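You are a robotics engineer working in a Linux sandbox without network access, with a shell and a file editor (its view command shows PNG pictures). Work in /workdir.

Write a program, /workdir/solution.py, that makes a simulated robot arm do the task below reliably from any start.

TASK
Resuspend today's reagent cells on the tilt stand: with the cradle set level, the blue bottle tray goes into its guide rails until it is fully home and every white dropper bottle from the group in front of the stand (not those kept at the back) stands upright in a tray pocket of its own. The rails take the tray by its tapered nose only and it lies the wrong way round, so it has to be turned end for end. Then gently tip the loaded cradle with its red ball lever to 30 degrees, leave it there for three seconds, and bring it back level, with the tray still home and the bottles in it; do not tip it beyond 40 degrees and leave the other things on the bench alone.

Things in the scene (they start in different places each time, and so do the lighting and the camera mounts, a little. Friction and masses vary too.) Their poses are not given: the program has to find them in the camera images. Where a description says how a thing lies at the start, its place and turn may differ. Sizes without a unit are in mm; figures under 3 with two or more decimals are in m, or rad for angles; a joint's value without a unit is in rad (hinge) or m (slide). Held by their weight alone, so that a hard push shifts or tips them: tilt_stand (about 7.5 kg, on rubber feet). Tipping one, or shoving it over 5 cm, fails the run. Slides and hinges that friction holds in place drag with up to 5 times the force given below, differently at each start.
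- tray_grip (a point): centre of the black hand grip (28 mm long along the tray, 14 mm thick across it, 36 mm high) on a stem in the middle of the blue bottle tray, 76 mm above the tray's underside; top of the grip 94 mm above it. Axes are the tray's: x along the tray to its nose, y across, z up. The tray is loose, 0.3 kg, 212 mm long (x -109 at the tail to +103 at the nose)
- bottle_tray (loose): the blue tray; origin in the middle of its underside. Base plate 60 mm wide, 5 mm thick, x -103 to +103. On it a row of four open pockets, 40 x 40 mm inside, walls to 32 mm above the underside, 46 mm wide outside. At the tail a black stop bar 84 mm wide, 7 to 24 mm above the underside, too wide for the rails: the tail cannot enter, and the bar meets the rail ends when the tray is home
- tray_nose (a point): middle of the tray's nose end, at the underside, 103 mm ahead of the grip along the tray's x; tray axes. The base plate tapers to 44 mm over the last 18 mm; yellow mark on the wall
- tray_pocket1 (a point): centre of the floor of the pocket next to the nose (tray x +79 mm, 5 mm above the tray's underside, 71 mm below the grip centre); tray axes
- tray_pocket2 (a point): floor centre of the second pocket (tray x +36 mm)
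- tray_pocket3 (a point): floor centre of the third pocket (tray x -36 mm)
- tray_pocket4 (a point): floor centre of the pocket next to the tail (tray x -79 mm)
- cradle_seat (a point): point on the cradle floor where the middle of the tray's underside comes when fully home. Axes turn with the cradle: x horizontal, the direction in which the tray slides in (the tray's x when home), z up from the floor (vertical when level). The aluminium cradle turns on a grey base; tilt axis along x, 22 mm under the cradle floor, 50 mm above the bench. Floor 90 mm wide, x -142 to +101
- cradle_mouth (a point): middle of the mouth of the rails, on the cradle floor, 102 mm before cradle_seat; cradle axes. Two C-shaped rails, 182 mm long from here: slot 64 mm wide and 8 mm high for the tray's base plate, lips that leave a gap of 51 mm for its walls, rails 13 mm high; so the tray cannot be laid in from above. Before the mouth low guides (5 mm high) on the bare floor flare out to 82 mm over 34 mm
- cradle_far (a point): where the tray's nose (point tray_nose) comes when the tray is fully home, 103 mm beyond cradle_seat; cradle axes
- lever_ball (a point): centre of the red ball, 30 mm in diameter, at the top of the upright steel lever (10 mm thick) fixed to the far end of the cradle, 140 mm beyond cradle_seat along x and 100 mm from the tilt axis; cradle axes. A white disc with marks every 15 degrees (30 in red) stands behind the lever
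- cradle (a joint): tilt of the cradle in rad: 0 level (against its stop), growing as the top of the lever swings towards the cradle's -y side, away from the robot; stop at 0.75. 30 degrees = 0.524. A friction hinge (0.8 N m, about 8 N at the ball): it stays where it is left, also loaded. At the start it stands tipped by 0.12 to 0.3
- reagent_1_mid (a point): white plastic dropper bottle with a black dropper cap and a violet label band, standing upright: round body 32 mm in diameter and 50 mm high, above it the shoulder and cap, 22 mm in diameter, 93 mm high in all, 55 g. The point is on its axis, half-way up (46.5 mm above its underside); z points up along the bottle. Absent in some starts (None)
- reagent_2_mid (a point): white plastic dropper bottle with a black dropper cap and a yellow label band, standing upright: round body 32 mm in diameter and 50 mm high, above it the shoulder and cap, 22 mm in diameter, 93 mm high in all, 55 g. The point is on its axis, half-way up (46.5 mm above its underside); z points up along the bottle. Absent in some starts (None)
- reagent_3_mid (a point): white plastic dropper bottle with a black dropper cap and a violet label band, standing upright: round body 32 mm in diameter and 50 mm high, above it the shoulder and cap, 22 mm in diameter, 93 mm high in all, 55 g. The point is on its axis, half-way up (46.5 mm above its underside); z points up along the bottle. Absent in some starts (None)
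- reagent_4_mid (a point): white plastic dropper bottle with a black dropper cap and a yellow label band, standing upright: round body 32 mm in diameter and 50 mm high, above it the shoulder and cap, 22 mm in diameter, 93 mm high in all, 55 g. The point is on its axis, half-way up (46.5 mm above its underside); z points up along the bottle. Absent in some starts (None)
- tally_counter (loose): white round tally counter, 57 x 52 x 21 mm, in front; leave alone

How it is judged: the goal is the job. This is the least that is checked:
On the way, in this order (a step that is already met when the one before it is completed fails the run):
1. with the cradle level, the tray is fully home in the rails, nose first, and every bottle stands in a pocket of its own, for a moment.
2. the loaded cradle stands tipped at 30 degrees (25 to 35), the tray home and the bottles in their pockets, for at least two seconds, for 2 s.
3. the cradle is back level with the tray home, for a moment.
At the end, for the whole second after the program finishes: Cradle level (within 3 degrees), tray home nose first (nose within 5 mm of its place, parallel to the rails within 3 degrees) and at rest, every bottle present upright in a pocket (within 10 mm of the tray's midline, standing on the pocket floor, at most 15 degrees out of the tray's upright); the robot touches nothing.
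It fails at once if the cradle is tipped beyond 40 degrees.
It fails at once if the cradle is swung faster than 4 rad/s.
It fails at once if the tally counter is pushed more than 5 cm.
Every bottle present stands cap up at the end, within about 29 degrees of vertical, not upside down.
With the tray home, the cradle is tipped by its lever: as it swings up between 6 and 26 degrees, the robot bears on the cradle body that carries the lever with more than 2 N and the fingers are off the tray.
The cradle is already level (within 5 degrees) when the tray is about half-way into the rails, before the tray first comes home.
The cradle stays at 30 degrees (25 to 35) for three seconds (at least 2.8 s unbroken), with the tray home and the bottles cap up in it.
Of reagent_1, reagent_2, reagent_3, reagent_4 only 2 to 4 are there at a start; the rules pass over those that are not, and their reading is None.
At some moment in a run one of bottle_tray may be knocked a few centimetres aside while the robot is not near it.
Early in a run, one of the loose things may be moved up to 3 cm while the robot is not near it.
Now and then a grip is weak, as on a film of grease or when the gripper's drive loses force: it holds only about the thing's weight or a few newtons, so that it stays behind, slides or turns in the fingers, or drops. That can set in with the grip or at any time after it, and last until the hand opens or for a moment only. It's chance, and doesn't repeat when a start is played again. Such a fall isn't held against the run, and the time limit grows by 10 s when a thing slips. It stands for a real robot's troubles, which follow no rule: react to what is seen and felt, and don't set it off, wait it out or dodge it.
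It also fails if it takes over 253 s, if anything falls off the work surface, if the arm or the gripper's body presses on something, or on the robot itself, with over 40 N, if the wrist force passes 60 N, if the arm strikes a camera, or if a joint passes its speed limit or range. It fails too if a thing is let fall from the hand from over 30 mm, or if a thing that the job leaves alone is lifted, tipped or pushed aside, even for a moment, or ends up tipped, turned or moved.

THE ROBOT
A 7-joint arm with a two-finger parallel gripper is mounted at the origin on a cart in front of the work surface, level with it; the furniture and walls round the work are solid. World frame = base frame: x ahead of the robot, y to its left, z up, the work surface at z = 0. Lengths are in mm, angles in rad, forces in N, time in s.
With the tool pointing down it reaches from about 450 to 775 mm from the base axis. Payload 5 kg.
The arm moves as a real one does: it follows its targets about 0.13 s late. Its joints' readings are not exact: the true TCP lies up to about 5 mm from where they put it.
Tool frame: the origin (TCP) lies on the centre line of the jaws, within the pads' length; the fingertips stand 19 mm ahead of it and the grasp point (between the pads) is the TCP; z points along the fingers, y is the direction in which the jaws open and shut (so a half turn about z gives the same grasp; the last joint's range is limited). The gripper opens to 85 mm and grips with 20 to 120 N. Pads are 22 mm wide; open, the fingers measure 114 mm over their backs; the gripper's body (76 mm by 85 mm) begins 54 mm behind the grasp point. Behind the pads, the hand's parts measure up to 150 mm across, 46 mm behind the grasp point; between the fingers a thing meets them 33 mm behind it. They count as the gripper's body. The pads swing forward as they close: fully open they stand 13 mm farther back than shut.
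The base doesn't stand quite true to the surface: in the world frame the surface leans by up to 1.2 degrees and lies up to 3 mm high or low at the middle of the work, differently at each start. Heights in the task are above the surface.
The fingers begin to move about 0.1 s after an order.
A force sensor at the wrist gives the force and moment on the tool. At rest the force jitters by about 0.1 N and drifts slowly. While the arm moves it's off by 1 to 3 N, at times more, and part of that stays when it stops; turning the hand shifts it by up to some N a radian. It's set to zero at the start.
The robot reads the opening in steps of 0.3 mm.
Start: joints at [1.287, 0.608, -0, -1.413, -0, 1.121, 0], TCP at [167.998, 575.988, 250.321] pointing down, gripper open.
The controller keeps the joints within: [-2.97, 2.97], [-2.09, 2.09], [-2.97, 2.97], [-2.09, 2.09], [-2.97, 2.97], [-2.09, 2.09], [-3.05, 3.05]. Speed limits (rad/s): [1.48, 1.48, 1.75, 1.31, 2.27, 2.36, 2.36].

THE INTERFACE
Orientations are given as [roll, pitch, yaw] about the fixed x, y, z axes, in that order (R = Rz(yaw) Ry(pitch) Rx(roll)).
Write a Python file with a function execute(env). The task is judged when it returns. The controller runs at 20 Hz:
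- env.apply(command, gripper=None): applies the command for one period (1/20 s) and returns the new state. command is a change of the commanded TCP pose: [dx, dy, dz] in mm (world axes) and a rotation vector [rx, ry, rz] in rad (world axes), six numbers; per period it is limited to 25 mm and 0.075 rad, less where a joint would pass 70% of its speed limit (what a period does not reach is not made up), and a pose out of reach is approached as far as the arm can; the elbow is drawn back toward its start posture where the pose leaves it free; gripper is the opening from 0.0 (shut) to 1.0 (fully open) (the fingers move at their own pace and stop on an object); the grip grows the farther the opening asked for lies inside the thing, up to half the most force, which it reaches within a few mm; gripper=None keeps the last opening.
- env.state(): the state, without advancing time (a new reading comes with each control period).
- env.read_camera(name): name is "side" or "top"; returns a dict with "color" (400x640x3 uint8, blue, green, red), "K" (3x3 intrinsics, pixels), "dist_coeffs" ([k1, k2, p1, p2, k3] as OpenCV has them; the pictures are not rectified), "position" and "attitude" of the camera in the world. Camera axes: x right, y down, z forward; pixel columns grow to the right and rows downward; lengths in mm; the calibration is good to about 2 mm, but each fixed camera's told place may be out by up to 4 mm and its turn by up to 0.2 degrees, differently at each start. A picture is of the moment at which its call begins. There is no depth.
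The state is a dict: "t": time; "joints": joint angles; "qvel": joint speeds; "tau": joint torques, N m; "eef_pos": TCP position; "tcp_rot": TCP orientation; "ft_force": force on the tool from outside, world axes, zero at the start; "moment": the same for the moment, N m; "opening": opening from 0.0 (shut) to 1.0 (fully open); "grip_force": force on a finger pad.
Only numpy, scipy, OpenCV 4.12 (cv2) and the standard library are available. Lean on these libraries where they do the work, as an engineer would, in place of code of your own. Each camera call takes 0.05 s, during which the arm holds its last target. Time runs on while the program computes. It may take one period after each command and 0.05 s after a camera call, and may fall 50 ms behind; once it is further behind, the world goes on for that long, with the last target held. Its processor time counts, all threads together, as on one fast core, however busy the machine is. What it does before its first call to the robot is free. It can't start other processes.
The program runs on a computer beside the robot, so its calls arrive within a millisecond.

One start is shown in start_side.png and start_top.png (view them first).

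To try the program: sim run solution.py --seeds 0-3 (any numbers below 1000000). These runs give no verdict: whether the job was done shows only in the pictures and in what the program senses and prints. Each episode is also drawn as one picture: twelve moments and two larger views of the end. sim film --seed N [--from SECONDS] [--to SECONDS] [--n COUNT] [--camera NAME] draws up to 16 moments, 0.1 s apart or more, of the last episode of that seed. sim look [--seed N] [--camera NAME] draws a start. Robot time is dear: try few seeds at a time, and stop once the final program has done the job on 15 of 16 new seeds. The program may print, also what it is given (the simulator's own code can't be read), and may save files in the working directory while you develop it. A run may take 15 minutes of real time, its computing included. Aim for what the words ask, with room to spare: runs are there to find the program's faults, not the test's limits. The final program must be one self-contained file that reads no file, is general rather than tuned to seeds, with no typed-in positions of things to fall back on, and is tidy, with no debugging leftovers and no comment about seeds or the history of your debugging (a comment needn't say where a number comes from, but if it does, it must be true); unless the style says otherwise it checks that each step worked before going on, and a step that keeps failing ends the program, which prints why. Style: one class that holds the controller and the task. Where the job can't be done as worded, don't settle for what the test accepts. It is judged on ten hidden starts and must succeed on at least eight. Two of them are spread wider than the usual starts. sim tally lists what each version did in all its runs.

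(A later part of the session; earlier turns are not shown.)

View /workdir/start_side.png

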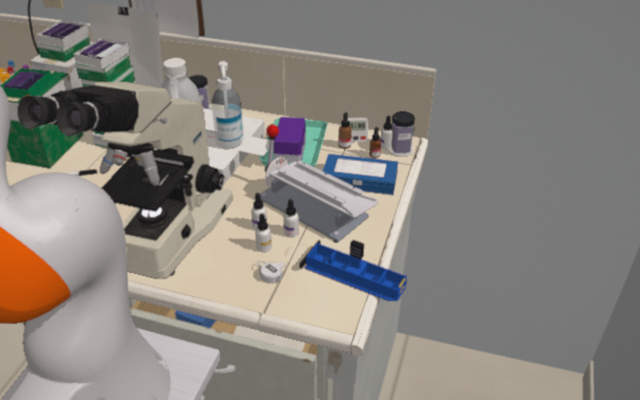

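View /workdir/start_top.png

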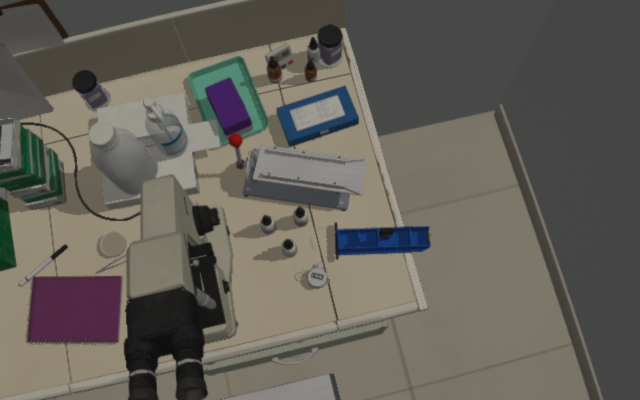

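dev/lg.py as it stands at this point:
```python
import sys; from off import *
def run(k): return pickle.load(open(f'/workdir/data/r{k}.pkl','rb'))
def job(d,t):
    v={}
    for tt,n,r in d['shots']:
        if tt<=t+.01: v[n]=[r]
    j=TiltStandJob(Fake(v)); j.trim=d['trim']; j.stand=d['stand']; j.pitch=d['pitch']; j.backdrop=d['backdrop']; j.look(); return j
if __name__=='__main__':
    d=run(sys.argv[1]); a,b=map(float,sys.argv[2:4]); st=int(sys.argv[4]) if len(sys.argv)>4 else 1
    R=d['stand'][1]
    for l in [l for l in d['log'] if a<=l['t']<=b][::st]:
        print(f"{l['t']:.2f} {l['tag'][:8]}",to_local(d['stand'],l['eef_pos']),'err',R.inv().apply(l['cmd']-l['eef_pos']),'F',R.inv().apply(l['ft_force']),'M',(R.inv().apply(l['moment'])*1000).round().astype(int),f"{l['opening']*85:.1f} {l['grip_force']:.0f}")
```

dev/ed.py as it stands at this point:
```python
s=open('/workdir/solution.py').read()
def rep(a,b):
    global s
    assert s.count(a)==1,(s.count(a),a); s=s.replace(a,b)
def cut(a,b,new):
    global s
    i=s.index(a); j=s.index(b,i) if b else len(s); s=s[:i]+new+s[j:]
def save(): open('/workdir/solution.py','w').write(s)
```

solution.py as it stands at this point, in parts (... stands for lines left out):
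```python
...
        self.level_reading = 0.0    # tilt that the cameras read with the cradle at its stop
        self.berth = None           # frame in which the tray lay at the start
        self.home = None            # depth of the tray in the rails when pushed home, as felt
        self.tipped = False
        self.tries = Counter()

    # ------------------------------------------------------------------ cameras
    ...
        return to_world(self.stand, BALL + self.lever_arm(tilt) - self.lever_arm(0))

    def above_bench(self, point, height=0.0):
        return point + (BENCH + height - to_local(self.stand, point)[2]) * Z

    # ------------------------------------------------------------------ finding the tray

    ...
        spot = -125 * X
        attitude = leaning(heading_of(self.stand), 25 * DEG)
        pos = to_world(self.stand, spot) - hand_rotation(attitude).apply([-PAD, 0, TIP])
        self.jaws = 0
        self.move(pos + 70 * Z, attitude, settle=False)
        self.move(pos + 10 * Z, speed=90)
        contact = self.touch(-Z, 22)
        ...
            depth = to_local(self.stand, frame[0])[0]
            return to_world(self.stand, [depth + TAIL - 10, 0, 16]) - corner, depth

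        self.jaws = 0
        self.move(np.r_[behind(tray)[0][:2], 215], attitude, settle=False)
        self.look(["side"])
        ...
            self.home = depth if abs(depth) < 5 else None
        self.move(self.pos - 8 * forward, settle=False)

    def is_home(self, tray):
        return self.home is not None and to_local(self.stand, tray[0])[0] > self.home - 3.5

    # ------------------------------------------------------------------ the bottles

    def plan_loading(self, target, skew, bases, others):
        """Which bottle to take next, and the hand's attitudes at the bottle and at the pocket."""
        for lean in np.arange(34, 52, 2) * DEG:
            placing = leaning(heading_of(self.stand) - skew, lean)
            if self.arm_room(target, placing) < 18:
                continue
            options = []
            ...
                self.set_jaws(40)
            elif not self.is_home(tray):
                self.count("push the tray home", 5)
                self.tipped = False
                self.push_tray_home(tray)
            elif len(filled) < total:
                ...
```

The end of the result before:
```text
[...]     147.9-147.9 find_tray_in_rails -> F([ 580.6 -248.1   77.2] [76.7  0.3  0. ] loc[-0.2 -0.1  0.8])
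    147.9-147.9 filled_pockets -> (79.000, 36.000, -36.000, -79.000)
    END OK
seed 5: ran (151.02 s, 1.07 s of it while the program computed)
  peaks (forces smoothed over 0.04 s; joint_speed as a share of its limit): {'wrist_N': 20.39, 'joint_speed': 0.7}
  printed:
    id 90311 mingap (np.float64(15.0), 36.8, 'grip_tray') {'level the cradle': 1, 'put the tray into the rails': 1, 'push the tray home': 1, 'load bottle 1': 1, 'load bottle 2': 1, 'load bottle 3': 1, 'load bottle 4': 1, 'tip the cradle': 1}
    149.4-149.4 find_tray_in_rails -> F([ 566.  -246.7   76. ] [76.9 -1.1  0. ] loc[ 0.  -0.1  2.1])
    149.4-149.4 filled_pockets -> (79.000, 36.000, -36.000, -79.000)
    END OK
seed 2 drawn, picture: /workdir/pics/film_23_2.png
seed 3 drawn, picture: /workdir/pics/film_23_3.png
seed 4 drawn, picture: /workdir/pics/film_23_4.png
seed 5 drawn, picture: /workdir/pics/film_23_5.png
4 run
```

```bash
cd /workdir/dev; for k in 93859 86864 31997 90311; do echo == $k; grep -E "find_stand |calibrate|touch -> \[|turn_tray|grip_tray|in_hand|slide_in|swing|felt|find_tray |find_tray_in" ../data/r$k.txt | cut -c1-130 | uniq; done; python3 - <<'E'
from lg import *
T=[];U=[]
for k in (93859,86864,31997,90311):
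    d=run(k); j=job(d,300)
    U.append(draw(j,[],j.stand[0]+[0,20,30],70,3.5))
    h=[r for t,n,r in d['shots'] if n=='hold'][0]; j.env.d['side']=[h]; j.look()
    def fr(a): R=j.stand[1]*Rot.from_rotvec(a*X); return (to_world(j.stand,-22*Z)+R.apply([0,-1.5,22]),R)
    A=np.arange(15,45,.25)*DEG; a=max(A,key=lambda a:j.tray_score(fr(a),['side'],1.5,True)); print(k,a/DEG)
    im=draw(j,[rect(fr(TILT),-142,101,45,0)],j.stand[0]+[0,20,30],70,3.5); T.append(im[len(im)//2:])
cv2.imwrite('/workdir/pics/a.png',np.vstack([np.hstack(T),np.hstack(U)]))
E
```

View /workdir/pics/a.png

```text
== 93859
0.0-0.0 find_stand -> (F([ 600.5 -219.4   78.3] [66.2  0.   0. ] loc), 0.135)
10.9-12.8 touch -> [659.4 -88.  153. ] | Fmax 6 open 57.9 grip 0 loc[144.   -0.8  74.8]
14.2-16.1 touch -> [ 651.7 -110.7  180.5] | Fmax 13 open -0.0 grip 1 loc[120.2  -2.9 102.2]
17.0-19.0 touch -> [676.8 -83.7 175.5] | Fmax 7 open 0.0 grip 0 loc[155.  -15.   97.2]
8.2-19.2 calibrate -> [669.2 -98.  154.2] | Fmax 13 open 0.0 grip 0
19.2-19.2 find_stand -> (F([ 600.3 -220.6   77.1] [66.2  0.   0. ] loc[-1.1 -0.3 -1.1]), 0.135)
19.2-19.2 find_tray -> F([ 397.4 -315.6    0.2] [-124.4    1.     0. ] loc[-168.9  147.3  -76.9])
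22.0-25.2 swing -> True | Fmax 23 open 28.1 grip 25
28.3-30.3 touch -> [ 550.7 -333.2   94.3] | Fmax 9 open -0.0 grip 0 loc[-123.    -0.    17.2]
32.8-32.8 find_stand -> (F([ 601.  -219.3   74.5] [66.7 -1.  -0. ] loc[ 1.4 -0.1 -2.6]), 0.010)
32.8-32.8 find_tray_in_rails -> None
32.8-32.8 find_tray -> F([ 397.3 -315.6    0.5] [-124.4    1.2    0. ] loc[-170.3  149.9  -71. ])
32.8-39.7 grip_tray -> True | Fmax 2 open 13.3 grip 62
43.9-43.9 tray_in_hand -> True
45.2-46.1 touch -> [ 397.4 -315.6   79.9] | Fmax 4 open 13.3 grip 62 loc[-168.9  149.8    8.3]
32.8-48.2 turn_tray -> F([ 395.5 -314.1    0.2] [54.6  0.   0. ] loc[-169.7  152.1  -71.3]) | Fmax 6 open 13.3 grip 61
50.7-50.7 tray_in_hand -> True
51.3-52.9 touch -> [ 518.5 -413.1  149.2] | Fmax 5 open 13.3 grip 61 loc[-209.3    0.    78.4]
51.3-58.1 slide_in -> True | Fmax 5 open 13.3 grip 61
61.2-61.2 find_tray_in_rails -> F([ 584.8 -256.4   76.8] [66.9 -1.  -0. ] loc[-40.5   1.2   3. ])
62.9-62.9 find_tray_in_rails -> F([ 585.9 -256.9   76. ] [66.7 -1.  -0. ] loc[-40.5  -0.    2.2])
66.4-67.8 touch -> [ 552.2 -335.   101.1] | Fmax 15 open 0.0 grip 0 loc[-125.1   -0.    28.8]
70.5-70.5 find_tray_in_rails -> F([ 599.9 -220.9   77.6] [66.5 -1.   0. ] loc[-1.9  1.4  3.1])
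76.6-76.6 find_tray_in_rails -> F([ 601.1 -221.6   76.3] [66.7 -1.  -0. ] loc[-2.1 -0.   1.8])
80.3-81.2 touch -> [ 632.6 -145.9  157.9] | Fmax 13 open 20.7 grip 59 loc[81.4  1.1 81.9]
84.6-84.6 find_tray_in_rails -> F([ 600.  -220.9   77.5] [66.5 -1.   0. ] loc[-1.8  1.3  3. ])
90.9-90.9 find_tray_in_rails -> F([ 601.1 -221.5   76.4] [66.7 -1.  -0. ] loc[-2.  -0.   1.9])
94.6-95.4 touch -> [ 615.4 -185.3  157.8] | Fmax 13 open 20.7 grip 59 loc[38.4  1.2 82.6]
98.7-98.7 find_tray_in_rails -> F([ 599.9 -220.9   77.5] [66.6 -1.   0. ] loc[-1.8  1.4  3. ])
105.1-105.1 find_tray_in_rails -> F([ 601.4 -221.    76.4] [66.7 -1.  -0. ] loc[-1.3 -0.   1.9])
108.9-109.7 touch -> [ 586.7 -251.3  156.6] | Fmax 13 open 20.7 grip 59 loc[-33.6   1.5  82.7]
112.7-112.7 find_tray_in_rails -> F([ 599.6 -220.6   77.7] [66.7 -1.   0. ] loc[-1.7  1.8  3.3])
119.0-119.0 find_tray_in_rails -> F([ 600.9 -222.1   76.6] [66.7 -1.  -0. ] loc[-2.6  0.   2.1])
122.8-123.6 touch -> [ 569.6 -290.8  155.7] | Fmax 10 open 20.7 grip 59 loc[-76.6   1.5  82.6]
126.5-126.5 find_tray_in_rails -> F([ 600.  -220.7   77.1] [66.5 -1.   0. ] loc[-1.6  1.3  2.6])
132.9-137.7 swing -> True | Fmax 19 open 28.1 grip 27
137.7-137.7 felt_tilt -> 0.532
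140.7-140.7 felt_tilt -> 0.532
140.7-146.1 swing -> True | Fmax 25 open 28.1 grip 25
150.0-150.0 find_tray_in_rails -> F([ 598.8 -220.6   77.9] [66.7 -1.  -0. ] loc[-2.   2.5  3.4])
== 86864
0.0-0.0 find_stand -> (F([ 576.9 -214.9   73.3] [72.9  0.   0. ] loc), 0.085)
10.8-12.8 touch -> [614.8 -73.6 148.3] | Fmax 6 open 57.9 grip 0 loc[146.1   5.4  75. ]
14.2-16.1 touch -> [607.6 -96.2 175.4] | Fmax 11 open -0.0 grip 0 loc[122.4   5.6 102.1]
17.1-18.4 touch -> [635.2 -64.7 174.7] | Fmax 7 open 0.0 grip 0 loc[160.6 -11.5 101.4]
8.2-18.6 calibrate -> [627.7 -79.  153.5] | Fmax 11 open 0.0 grip 0
18.6-18.6 find_stand -> (F([ 578.4 -210.3   75.8] [72.9  0.   0. ] loc[ 4.8 -0.1  2.5]), 0.085)
18.6-18.6 find_tray -> F([ 373.3 -331.1   -5.2] [-121.2    0.1    0. ] loc[-175.8  160.5  -81. ])
21.4-24.6 swing -> True | Fmax 23 open 28.1 grip 25
28.1-30.0 touch -> [ 542.2 -327.9   93.9] | Fmax 9 open -0.0 grip 0 loc[-123.1   -0.    18.1]
32.5-32.5 find_stand -> (F([ 578.5 -209.4   74.5] [73.7 -0.8  0. ] loc[ 0.9  0.2 -1.3]), -0.020)
32.5-32.5 find_tray_in_rails -> None
32.5-32.5 find_tray -> F([ 373.6 -331.    -5.5] [-121.2    0.3    0. ] loc[-175.5  160.4  -77.5])
32.5-37.1 grip_tray -> False | Fmax 2 open 50.0 grip 0
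32.5-37.1 turn_tray -> None | Fmax 2 open 50.0 grip 0
42.1-42.1 find_tray_in_rails -> None
42.1-42.1 find_tray -> F([ 326.6 -332.5   -6.1] [-127.2    0.2   -0. ] loc[-190.1  205.2  -77.9])
42.1-48.1 grip_tray -> True | Fmax 9 open 13.3 grip 58
52.4-52.4 tray_in_hand -> True
53.7-54.5 touch -> [ 373.2 -331.2   75.5] | Fmax 4 open 13.3 grip 58 loc[-174.5  160.8    3.5]
42.1-56.6 turn_tray -> F([ 373.8 -329.4   -5.2] [58.2  0.   0. ] loc[-173.8  160.7  -77.2]) | Fmax 9 open 13.3 grip 61
59.2-59.2 tray_in_hand -> True
59.7-61.7 touch -> [ 516.9 -412.3  146.8] | Fmax 5 open 13.3 grip 60 loc[-211.     0.    75.3]
59.7-66.9 slide_in -> True | Fmax 5 open 13.3 grip 60
69.9-69.9 find_tray_in_rails -> F([ 564.8 -245.4   76.1] [73.7 -0.8 -0. ] loc[-38.4   1.    2.1])
71.7-71.7 find_tray_in_rails -> F([ 565.6 -246.4   75.6] [73.7 -0.8  0. ] loc[-39.1   0.    1.7])
75.2-76.6 touch -> [ 541.4 -328.9  101.6] | Fmax 15 open 0.0 grip 0 loc[-124.7   -0.    28.8]
79.4-79.4 find_tray_in_rails -> F([ 576.3 -208.7   75.6] [73.7 -0.8  0. ] loc[0.1 0.3 1.1])
85.5-85.5 find_tray_in_rails -> F([ 576.5 -209.    75.1] [73.7 -0.8  0. ] loc[-0.2 -0.   0.6])
86.6-89.4 touch -> [ 598.9 -131.7  161.7] | Fmax 7 open 20.4 grip 59 loc[81.5  0.3 86. ]
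92.7-92.7 find_tray_in_rails -> F([ 576.5 -208.5   75.2] [73.6 -0.8  0. ] loc[0.3 0.2 0.7])
98.6-98.6 find_tray_in_rails -> F([ 576.7 -208.3   75. ] [73.7 -0.8  0. ] loc[ 0.6 -0.   0.5])
102.3-102.8 touch -> [ 586.9 -173.   159.9] | Fmax 12 open 20.4 grip 59 loc[38.5  0.2 84.8]
106.0-106.0 find_tray_in_rails -> F([ 576.1 -208.7   76.1] [73.6 -0.8  0. ] loc[0.  0.5 1.5])
112.5-112.5 find_tray_in_rails -> F([ 576.7 -208.5   75.6] [73.7 -0.8  0. ] loc[ 0.3 -0.   1.1])
113.7-116.4 touch -> [ 566.3 -242.   161. ] | Fmax 21 open 20.4 grip 59 loc[-33.5   0.6  87. ]
119.3-119.3 find_tray_in_rails -> F([ 575.8 -208.5   77. ] [73.6 -0.8  0. ] loc[0.1 0.9 2.5])
126.0-126.0 find_tray_in_rails -> F([ 576.4 -209.6   75.8] [73.7 -0.8  0. ] loc[-0.7  0.   1.3])
127.2-130.0 touch -> [ 553.8 -283.2  159.2] | Fmax 2 open 20.4 grip 59 loc[-76.5   0.9  85.8]
132.9-132.9 find_tray_in_rails -> F([ 576.6 -208.5   75.2] [73.6 -0.8  0. ] loc[0.3 0.1 0.7])
139.3-144.0 swing -> True | Fmax 18 open 28.1 grip 26
144.0-144.0 felt_tilt -> 0.532
147.1-147.1 felt_tilt -> 0.532
147.1-152.3 swing -> True | Fmax 21 open 28.1 grip 25
156.1-156.1 find_tray_in_rails -> F([ 576.  -209.2   75.9] [74.1 -0.8 -0. ] loc[-0.5  0.5  1.4])
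== 31997
0.0-0.0 find_stand -> (F([ 573.5 -251.1   73.4] [76.5  0.   0. ] loc), 0.215)
10.6-12.2 touch -> [ 619.3 -112.5  147.2] | Fmax 6 open 57.9 grip 0 loc[145.5 -12.1  73.8]
13.6-15.8 touch -> [ 612.6 -133.5  172. ] | Fmax 14 open -0.0 grip 2 loc[123.5 -10.4  98.6]
16.8-17.8 touch -> [ 642.7 -102.5  172.5] | Fmax 6 open 0.0 grip 0 loc[160.6 -32.6  99.1]
8.2-18.1 calibrate -> [ 634.4 -116.4  151.2] | Fmax 14 open 0.0 grip 0
18.1-18.1 find_stand -> (F([ 581.4 -247.6   75.4] [76.5  0.   0. ] loc[ 5.2 -6.8  2. ]), 0.210)
18.1-18.1 find_tray -> F([ 405.8 -348.3    5.4] [-110.6   -0.8    0. ] loc[-139.1  147.1  -70. ])
20.8-24.5 swing -> True | Fmax 22 open 28.1 grip 25
28.3-29.7 touch -> [ 552.6 -367.2   98.5] | Fmax 9 open 0.0 grip 0 loc[-123.1   -0.    23.1]
32.2-32.2 find_stand -> (F([ 580.  -247.8   76.4] [76.6  0.3  0. ] loc[-0.5  1.2  0.9]), 0.005)
32.2-32.2 find_tray_in_rails -> None
32.2-32.2 find_tray -> F([ 397.3 -332.5    4.7] [-110.6   -0.8    0. ] loc[-124.6  158.6  -72.2])
32.2-38.9 grip_tray -> True | Fmax 4 open 13.3 grip 62
43.1-43.1 tray_in_hand -> True
44.4-45.6 touch -> [ 405.9 -348.3   82.2] | Fmax 20 open 13.3 grip 61 loc[-138.3  146.5    5.2]
32.2-47.7 turn_tray -> F([ 406.6 -345.1    5.4] [69.  0.  0.] loc[-134.7  146.5  -71.5]) | Fmax 20 open 13.3 grip 60
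50.2-50.2 tray_in_hand -> True
50.8-52.6 touch -> [ 531.2 -454.   154.4] | Fmax 5 open 13.3 grip 59 loc[-212.2    0.    77. ]
50.8-57.7 slide_in -> True | Fmax 5 open 13.3 grip 59
60.7-60.7 find_tray_in_rails -> F([ 571.6 -282.2   76.4] [76.2  0.3 -0. ] loc[-35.4   0.7  -0.1])
62.5-62.5 find_tray_in_rails -> F([ 572.1 -283.1   76. ] [76.6  0.3  0. ] loc[-36.2   0.   -0.5])
65.8-67.1 touch -> [ 551.4 -369.8  105.4] | Fmax 12 open 0.0 grip 0 loc[-125.5   -0.    28.5]
69.9-69.9 find_tray_in_rails -> F([ 579.8 -247.4   75.7] [76.7  0.3  0. ] loc[ 0.3  0.9 -0.6])
75.6-75.6 find_tray_in_rails -> F([ 580.4 -248.4   75.9] [76.6  0.3  0. ] loc[-0.5  0.  -0.5])
76.8-79.5 touch -> [ 598.2 -169.9  162.8] | Fmax 16 open 20.4 grip 59 loc[79.5  1.  86.8]
82.7-82.7 find_tray_in_rails -> F([ 579.6 -247.4   76.4] [76.4  0.3 -0. ] loc[0.3 1.  0.1])
89.1-89.1 find_tray_in_rails -> F([ 580.5 -248.2   76. ] [76.6  0.3  0. ] loc[-0.3 -0.  -0.3])
92.8-93.8 touch -> [ 588.2 -211.8  157.5] | Fmax 11 open 20.7 grip 59 loc[36.5  0.9 81.3]
96.9-96.9 find_tray_in_rails -> F([ 579.9 -247.6   76.2] [76.3  0.3 -0. ] loc[ 0.2  0.6 -0.2])
103.8-103.8 find_tray_in_rails -> F([ 580.1 -249.6   76.1] [76.6  0.3  0. ] loc[-1.8  0.  -0.3])
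107.6-108.5 touch -> [ 571.6 -281.8  158.2] | Fmax 11 open 20.7 grip 59 loc[-35.5   0.8  81.6]
111.4-111.4 find_tray_in_rails -> F([ 579.9 -247.5   76.7] [76.3  0.3 -0. ] loc[0.3 0.7 0.4])
118.7-118.7 find_tray_in_rails -> F([ 580.4 -248.2   76.4] [76.6  0.3  0. ] loc[-0.3 -0.   0. ])
119.9-122.1 touch -> [ 561.4 -323.6  171.5] | Fmax 20 open 20.1 grip 59 loc[-78.5   1.   94.7]
124.8-124.8 find_tray_in_rails -> F([ 579.7 -247.5   76.9] [76.5  0.3 -0. ] loc[0.2 0.9 0.6])
131.0-135.8 swing -> True | Fmax 17 open 28.1 grip 26
135.8-135.8 felt_tilt -> 0.524
138.8-138.8 felt_tilt -> 0.524
138.8-144.2 swing -> True | Fmax 22 open 28.1 grip 25
147.9-147.9 find_tray_in_rails -> F([ 580.6 -248.1   77.2] [76.7  0.3  0. ] loc[-0.2 -0.1  0.8])
== 90311
0.0-0.0 find_stand -> (F([ 559.8 -250.6   77.6] [76.5  0.   0. ] loc), 0.205)
10.5-12.2 touch -> [ 603.5 -110.6  151.3] | Fmax 4 open 57.9 grip 0 loc[146.3  -9.9  73.8]
13.7-16.1 touch -> [ 597.4 -131.1  175.1] | Fmax 12 open -0.0 grip 0 loc[125.   -8.7  97.5]
17.0-18.4 touch -> [ 626.1 -102.4  173.3] | Fmax 7 open 0.0 grip 0 loc[159.6 -30.   95.7]
8.2-18.7 calibrate -> [ 617.8 -116.2  152. ] | Fmax 12 open 0.0 grip 0
18.7-18.7 find_stand -> (F([ 565.3 -247.6   76.1] [76.5  0.   0. ] loc[ 4.2 -4.7 -1.4]), 0.205)
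18.7-18.7 find_tray -> F([ 369.6 -344.2   -2.3] [-118.2    0.9    0. ] loc[-139.7  167.7  -78.4])
21.5-25.1 swing -> True | Fmax 22 open 28.1 grip 25
28.9-31.0 touch -> [ 536.6 -367.3   92.9] | Fmax 10 open -0.0 grip 0 loc[-123.1   -0.    16.8]
33.5-33.5 find_stand -> (F([ 566.  -246.7   73.9] [76.9 -1.1 -0. ] loc[ 1.1 -0.4 -2.3]), 0.000)
33.5-33.5 find_tray_in_rails -> None
33.5-33.5 find_tray -> F([ 435.8 -363.1   -0.8] [-95.1   0.8   0. ] loc[-144.4  100.3  -71.9])
33.5-40.5 grip_tray -> True | Fmax 3 open 13.3 grip 62
44.3-44.3 tray_in_hand -> True
45.5-46.3 touch -> [ 369.5 -344.2   78.9] | Fmax 3 open 13.3 grip 62 loc[-139.5  169.2    7.7]
33.5-48.4 turn_tray -> F([ 369.5 -343.7   -2.3] [60.8  0.   0. ] loc[-140.5  169.3  -73.4]) | Fmax 15 open 13.3 grip 59
51.2-51.2 tray_in_hand -> True
51.7-53.6 touch -> [ 518.  -452.3  146. ] | Fmax 5 open 13.3 grip 59 loc[-209.8    0.    76.1]
51.7-58.8 slide_in -> True | Fmax 5 open 13.3 grip 58
61.7-61.7 find_tray_in_rails -> F([ 557.3 -283.1   73.3] [76.3 -1.1  0. ] loc[-37.5   0.1   0.2])
63.5-63.5 find_tray_in_rails -> F([ 557.1 -284.7   73.9] [76.9 -1.1 -0. ] loc[-39.1  -0.    0.8])
67.0-68.4 touch -> [ 537.6 -368.7  100.4] | Fmax 13 open 0.0 grip 0 loc[-124.8   -0.    28.9]
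71.1-71.1 find_tray_in_rails -> F([ 565.3 -245.9   75. ] [77.1 -1.1 -0. ] loc[0.6 0.9 1.1])
77.5-77.5 find_tray_in_rails -> F([ 565.9 -247.    74.4] [76.9 -1.1 -0. ] loc[-0.3 -0.   0.5])
81.2-82.0 touch -> [ 583.1 -168.3  158.1] | Fmax 13 open 20.7 grip 59 loc[81.8  1.1 82.6]
85.2-85.2 find_tray_in_rails -> F([ 565.5 -245.7   75. ] [76.9 -1.1  0. ] loc[0.9 0.6 1.1])
90.9-90.9 find_tray_in_rails -> F([ 566.  -246.3   74.2] [76.9 -1.1 -0. ] loc[ 0.4 -0.   0.4])
94.6-95.5 touch -> [ 573.8 -210.3  156.8] | Fmax 11 open 20.7 grip 59 loc[38.8  0.6 82.2]
98.5-98.5 find_tray_in_rails -> F([ 565.6 -245.7   75.7] [76.5 -1.1  0. ] loc[0.8 0.5 1.8])
105.1-105.1 find_tray_in_rails -> F([ 565.9 -247.1   74.8] [76.9 -1.1 -0. ] loc[-0.4  0.   1. ])
108.9-109.7 touch -> [ 557.3 -280.4  155.7] | Fmax 9 open 20.7 grip 59 loc[-33.2   0.8  82.5]
112.5-112.5 find_tray_in_rails -> F([ 565.9 -245.8   75.4] [76.4 -1.1  0. ] loc[0.8 0.2 1.5])
119.0-119.0 find_tray_in_rails -> F([ 566.  -246.3   75.4] [76.9 -1.1 -0. ] loc[0.4 0.  1.6])
122.8-123.6 touch -> [ 547.4 -322.2  155.1] | Fmax 13 open 20.7 grip 59 loc[-76.2   0.9  82.7]
126.3-126.3 find_tray_in_rails -> F([ 566.3 -245.8   75.2] [76.4 -1.1  0. ] loc[ 0.9 -0.1  1.3])
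132.5-137.3 swing -> True | Fmax 17 open 28.1 grip 26
137.3-137.3 felt_tilt -> 0.520
140.3-140.3 felt_tilt -> 0.520
140.3-145.7 swing -> True | Fmax 21 open 28.1 grip 25
149.4-149.4 find_tray_in_rails -> F([ 566.  -246.7   76. ] [76.9 -1.1  0. ] loc[ 0.  -0.1  2.1])
93859 30.499999999999996
86864 30.75
31997 31.250000000000004
90311 31.250000000000004
```

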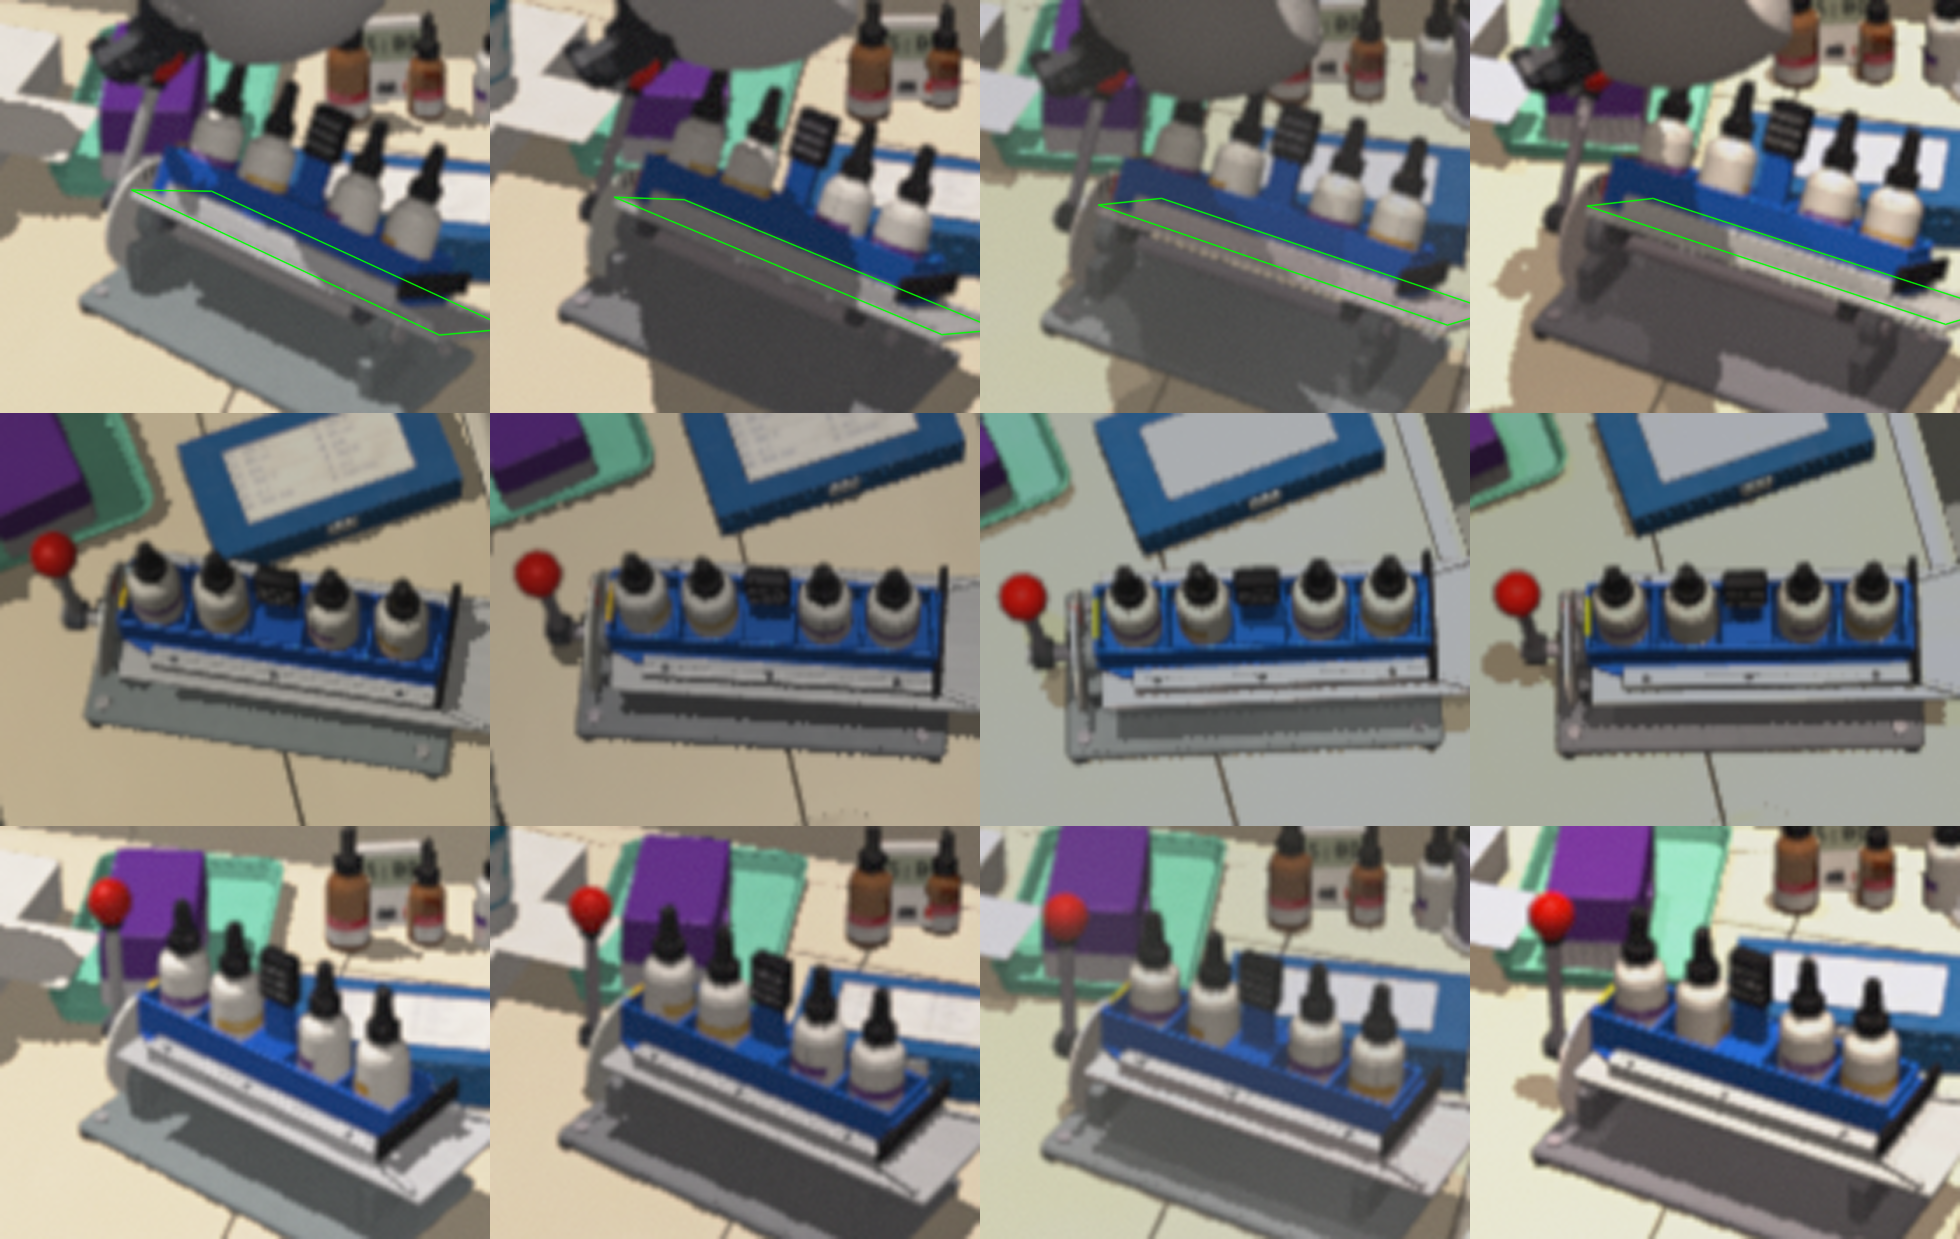

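```bash
cd /workdir/dev; python3 - <<'E'
from ed import *
rep('''        return point + (BENCH + height - to_local(self.stand, point)[2]) * Z
''','''        """The point moved to a height above the bench, which passes under stand and berth."""
        _, y, z = to_local(self.stand, np.array([point, self.berth[0]])).T
        slope = np.clip((z[1] - BENCH) / y[1], -1.2 * DEG, 1.2 * DEG)
        return point + (BENCH + slope * y[0] + height - z[0]) * Z
''')
cut("    def is_home","    # ------------------------------------------------------------------ the bottles",'''    def is_home(self, tray):
        """Whether the tray was felt to come home, and is still seen where it came to rest."""
        depth = to_local(self.stand, tray[0])[0]
        if self.home is None or depth < self.home - 7:
            return False
        if self.home_seen is None:
            self.home_seen = depth
        return depth > self.home_seen - 2.5

''')
rep("        self.tipped = False\n        self.tries","        self.home_seen = None       # the same, as seen\n        self.tipped = False\n        self.tries")
rep("        self.jaws = 0\n        self.move(np.r_[behind","        self.jaws, self.home, self.home_seen = 0, None, None\n        self.move(np.r_[behind")
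save()
E
python3 lg.py 31997 115.5 122.4 3 | cut -c1-130; cat > cov.py <<'E'
from lg import *
d=run(93859); j=job(d,0.2); t=j.find_tray(); j.berth=(t[0],Rotation.from_rotvec(heading_of(t)*Z))
for P in [(430,-70),(400,-160),(500,-90),(470,-200),(440,-280),(340,-250),(320,-100),(540,-50),(430,-340)]:
    o=[]
    for a in range(0,360,45):
        ax=polar(1,a*DEG); b=j.above_bench(np.array([*P,0.]),16)-40*ax; t0=time.time()
        try:
            w,tk,lv=j.plan_righting((b,ax),[]); R=hand_rotation(lv[1])*hand_rotation(tk[1]).inv(); n=R.apply(ax)
            assert abs(hand_rotation(tk[1]).apply(Y)@ax)<.02,'jaw'
            assert (n[2]>.999 if w==22 else abs(n[2])<.02),n
            o.append(f"{a}:{'UP' if w==22 else 'lay'} l{np.hypot(*tk[1][:2])/DEG:.0f} {time.time()-t0:.1f}s")
        except RuntimeError: o.append(f'{a}:-- {time.time()-t0:.1f}s')
    print(P,*o,sep=' | ')
E
python3 cov.py
```

```text
115.51 load_bot [165.5 135.5   6.4] err [-0.  -0.1 -1.4] F [-0.  -0.4 -0.6] M [  5 636   2] 42.0 0
115.66 load_bot [165.5 135.4   5.1] err [-0.  -0.  -0.1] F [-0.  -0.5 -0.1] M [  0 625   5] 42.0 0
115.81 load_bot [165.5 135.4   5. ] err [-0. -0. -0.] F [-0.9 -0.5  3.7] M [-43 207 -38] 21.6 21
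115.96 load_bot [165.5 135.4   5.1] err [-0.   0.  -0.1] F [-0.7 -0.3  4.4] M [ 96 301  33] 20.7 58
116.11 load_bot [165.5 135.4   5.4] err [-0.  -0.   3.9] F [ 0.3 -0.3 -1.8] M [ 10 715  18] 21.9 13
116.26 load_bot [165.4 135.5  13.9] err [-0.1 -0.1 14.9] F [ 0.7  0.1 -1.9] M [ -7 687   3] 22.2 3
116.41 load_bot [165.3 135.4  35.2] err [-0.1  0.  22.3] F [ 1.2 -0.7 -2. ] M [ 17 706   3] 20.1 59
116.56 load_bot [165.1 135.2  64.3] err [-0.1  0.2 24.4] F [ 1.4 -0.9 -1.2] M [ -5 691   7] 20.1 59
116.71 load_bot [165.  135.1  94.2] err [-0.   0.3 20.9] F [ 0.1 -0.2  0.3] M [  9 655  17] 20.1 59
116.86 load_bot [164.9 135.2 118. ] err [-0.1  0.2 12. ] F [1.  0.1 0.6] M [  9 651   5] 20.1 59
117.01 load_bot [164.8 135.2 129.2] err [-0.5 -0.2  1.9] F [ 0.8 -0.   0.4] M [ 14 631   9] 20.1 59
117.16 load_bot [162.4 133.9 130.9] err [-6.4 -3.9  0.2] F [ 1.2 -0.3 -0.7] M [ 17 629  22] 20.1 59
117.31 load_bot [152.3 127.8 131.1] err [-13.1  -7.3  -0.1] F [ 1.4 -0.2 -0.5] M [ 23 633  24] 20.1 59
117.46 load_bot [134.1 117.8 131. ] err [-19.   -9.3  -0.1] F [ 0.8  0.1 -1.2] M [ 32 645   8] 20.1 59
117.61 load_bot [108.9 105.5 130.9] err [-23.6  -9.8  -0.2] F [ 1.9  0.2 -0.2] M [  5 664   6] 20.1 59
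117.76 load_bot [ 78.4  92.9 130.8] err [-26.7  -9.   -0.2] F [ 0.5 -0.4 -0.2] M [  3 666  -6] 20.1 59
117.91 load_bot [ 44.6  81.7 130.6] err [-27.9  -7.2  -0.2] F [ 0.8 -0.5 -0.9] M [  7 673  -1] 20.1 59
118.06 load_bot [  9.8  72.8 130.4] err [-26.8  -5.1  -0.2] F [-0.4 -1.1  0.1] M [-12 704  -9] 20.1 59
118.21 load_bot [-22.9  66.7 130.3] err [-23.3  -3.   -0.1] F [-0.3 -0.5 -1. ] M [-13 714 -13] 20.1 59
118.36 load_bot [-50.5  63.2 130.1] err [-17.2  -1.5  -0.1] F [-1.7 -0.5  0.1] M [-32 738  -8] 20.1 59
118.51 load_bot [-69.6  61.6 130. ] err [-8.6 -0.5  0. ] F [-0.2 -0.2 -1. ] M [ -5 746  14] 20.1 59
118.66 load_bot [-77.5  61.1 129.9] err [-1.3 -0.1  0.1] F [-0.4  0.1 -0.8] M [ -2 722  10] 20.1 59
118.86 load_bot [-78.6  60.8 129.9] err [-0.2 -2.  -0.2] F [ 0.   0.2 -0.5] M [ 22 685  21] 20.1 59
119.01 load_bot [-78.9  56.4 129.5] err [-0.1 -7.6 -0.8] F [ 0.1 -0.  -0.9] M [ 22 681  22] 20.1 59
119.16 load_bot [-79.1  45.5 128.5] err [ -0.  -11.2  -1.1] F [ 0.3 -0.4 -1.6] M [  8 667  24] 20.1 59
119.31 load_bot [-79.2  30.9 126.9] err [  0.1 -12.   -1.2] F [ 1.   0.  -1.6] M [  9 693   4] 20.1 59
119.46 load_bot [-79.   16.3 125.5] err [ 0.2 -9.7 -1. ] F [-0.  -0.5 -0.5] M [-14 689  -4] 20.1 59
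119.61 load_bot [-78.8   5.6 124.4] err [ 0.1 -4.5 -0.4] F [ 0.7 -1.5 -0.7] M [-60 687 -18] 20.1 59
119.76 load_bot [-78.6   1.6 124. ] err [-0.1 -0.6  0. ] F [ 0.3 -0.5 -1.1] M [-12 680  -5] 20.1 59
119.91 touch [-78.7   1.1 123.9] err [-0.  -0.1 -0.7] F [ 0.6 -0.7 -0.7] M [ -7 675  -1] 20.1 59
120.06 touch [-78.7   1.  122.6] err [ 0.  -0.  -1.8] F [-0.  -0.2 -0.9] M [-10 693   2] 20.1 59
120.21 touch [-78.7   1.1 120.3] err [ 0.  -0.  -1.9] F [ 0.  -0.1 -1.3] M [  2 687  15] 20.1 59
120.36 touch [-78.7   1.  117.9] err [-0.  -0.  -1.9] F [ 0.1 -0.  -1. ] M [-14 699   0] 20.1 59
120.51 touch [-78.6   1.  115.5] err [-0.  -0.  -1.9] F [-0.  -0.5 -1.1] M [-15 697   2] 20.1 59
120.66 touch [-78.6   1.  113.1] err [-0.  -0.  -1.9] F [ 0.3 -0.3 -1.1] M [  3 685  -4] 20.1 59
120.81 touch [-78.6   1.  110.7] err [-0.  -0.  -1.9] F [ 0.1 -0.2 -1.1] M [  2 687   8] 20.1 59
120.96 touch [-78.6   1.1 108.3] err [-0.  -0.  -1.9] F [ 0.1 -0.3 -0.4] M [ -3 693   1] 20.1 59
121.11 touch [-78.6   1.1 105.9] err [-0.  -0.  -1.9] F [ 0.7 -0.5 -0.7] M [-29 683   6] 20.1 59
121.26 touch [-78.6   1.  103.5] err [-0.  -0.  -1.9] F [ 0.1 -0.2 -1. ] M [ -7 688   9] 20.1 59
121.41 touch [-78.6   1.1 101.1] err [-0.  -0.  -1.9] F [ 0.3 -0.4 -0.5] M [-14 672  13] 20.1 59
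121.56 touch [-78.6   1.1  98.7] err [-0.  -0.  -1.9] F [ 0.4 -0.3 -1.3] M [ -2 683  15] 20.1 59
121.71 touch [-78.6   1.   96.3] err [-0.  -0.  -1.9] F [ 0.3 -0.7 -0.9] M [-24 673  -2] 20.1 59
121.86 touch [-78.4   0.9  94.6] err [-0.1  0.2  0.5] F [ 0.4 -0.4 19.5] M [  102 -1543    -9] 20.1 61
122.01 touch [-78.5   1.   95. ] err [-0.   0.1  0.1] F [ 0.3 -0.2  1.3] M [ 26 409   1] 20.1 59
122.16  [-78.5   1.   95. ] err [-0.  0.  0.] F [ 0.3 -0.1  0.2] M [-30 582  -3] 20.1 59
122.31  [-78.5   1.   95. ] err [-0. -0.  0.] F [ 0.3 -0.1  0. ] M [ -5 626  11] 36.1 0
(430, -70) | 0:-- 0.3s | 45:-- 0.9s | 90:-- 1.2s | 135:-- 1.1s | 180:-- 0.4s | 225:lay l13 0.5s | 270:UP l33 0.0s | 315:-- 0.5s
(400, -160) | 0:lay l3 0.6s | 45:lay l3 0.5s | 90:lay l3 0.8s | 135:lay l3 0.9s | 180:-- 1.3s | 225:UP l63 0.0s | 270:UP l63 0.0s | 315:UP l43 0.1s
(500, -90) | 0:-- 1.2s | 45:-- 1.0s | 90:-- 0.8s | 135:-- 0.8s | 180:-- 1.6s | 225:UP l63 0.1s | 270:UP l23 0.1s | 315:-- 1.3s
(470, -200) | 0:-- 1.4s | 45:-- 1.1s | 90:-- 1.2s | 135:-- 0.9s | 180:lay l13 0.6s | 225:UP l63 0.0s | 270:UP l23 0.0s | 315:lay l13 0.8s
(440, -280) | 0:lay l3 0.5s | 45:lay l3 0.6s | 90:lay l3 0.5s | 135:lay l3 0.6s | 180:UP l23 0.2s | 225:UP l63 0.0s | 270:UP l63 0.0s | 315:lay l23 0.1s
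(340, -250) | 0:lay l13 0.5s | 45:lay l3 0.5s | 90:lay l3 0.6s | 135:lay l3 0.7s | 180:lay l3 0.7s | 225:UP l63 0.0s | 270:UP l63 0.0s | 315:UP l63 0.0s
(320, -100) | 0:-- 0.9s | 45:-- 0.8s | 90:-- 0.8s | 135:-- 0.8s | 180:-- 1.0s | 225:-- 0.9s | 270:UP l63 0.0s | 315:UP l53 0.1s
(540, -50) | 0:-- 0.1s | 45:-- 0.2s | 90:-- 0.7s | 135:-- 0.1s | 180:-- 0.1s | 225:UP l63 0.0s | 270:-- 0.2s | 315:-- 0.1s
(430, -340) | 0:lay l3 0.1s | 45:lay l3 0.2s | 90:lay l3 0.2s | 135:lay l3 0.2s | 180:UP l23 0.1s | 225:UP l63 0.0s | 270:UP l63 0.0s | 315:UP l43 0.1s
```

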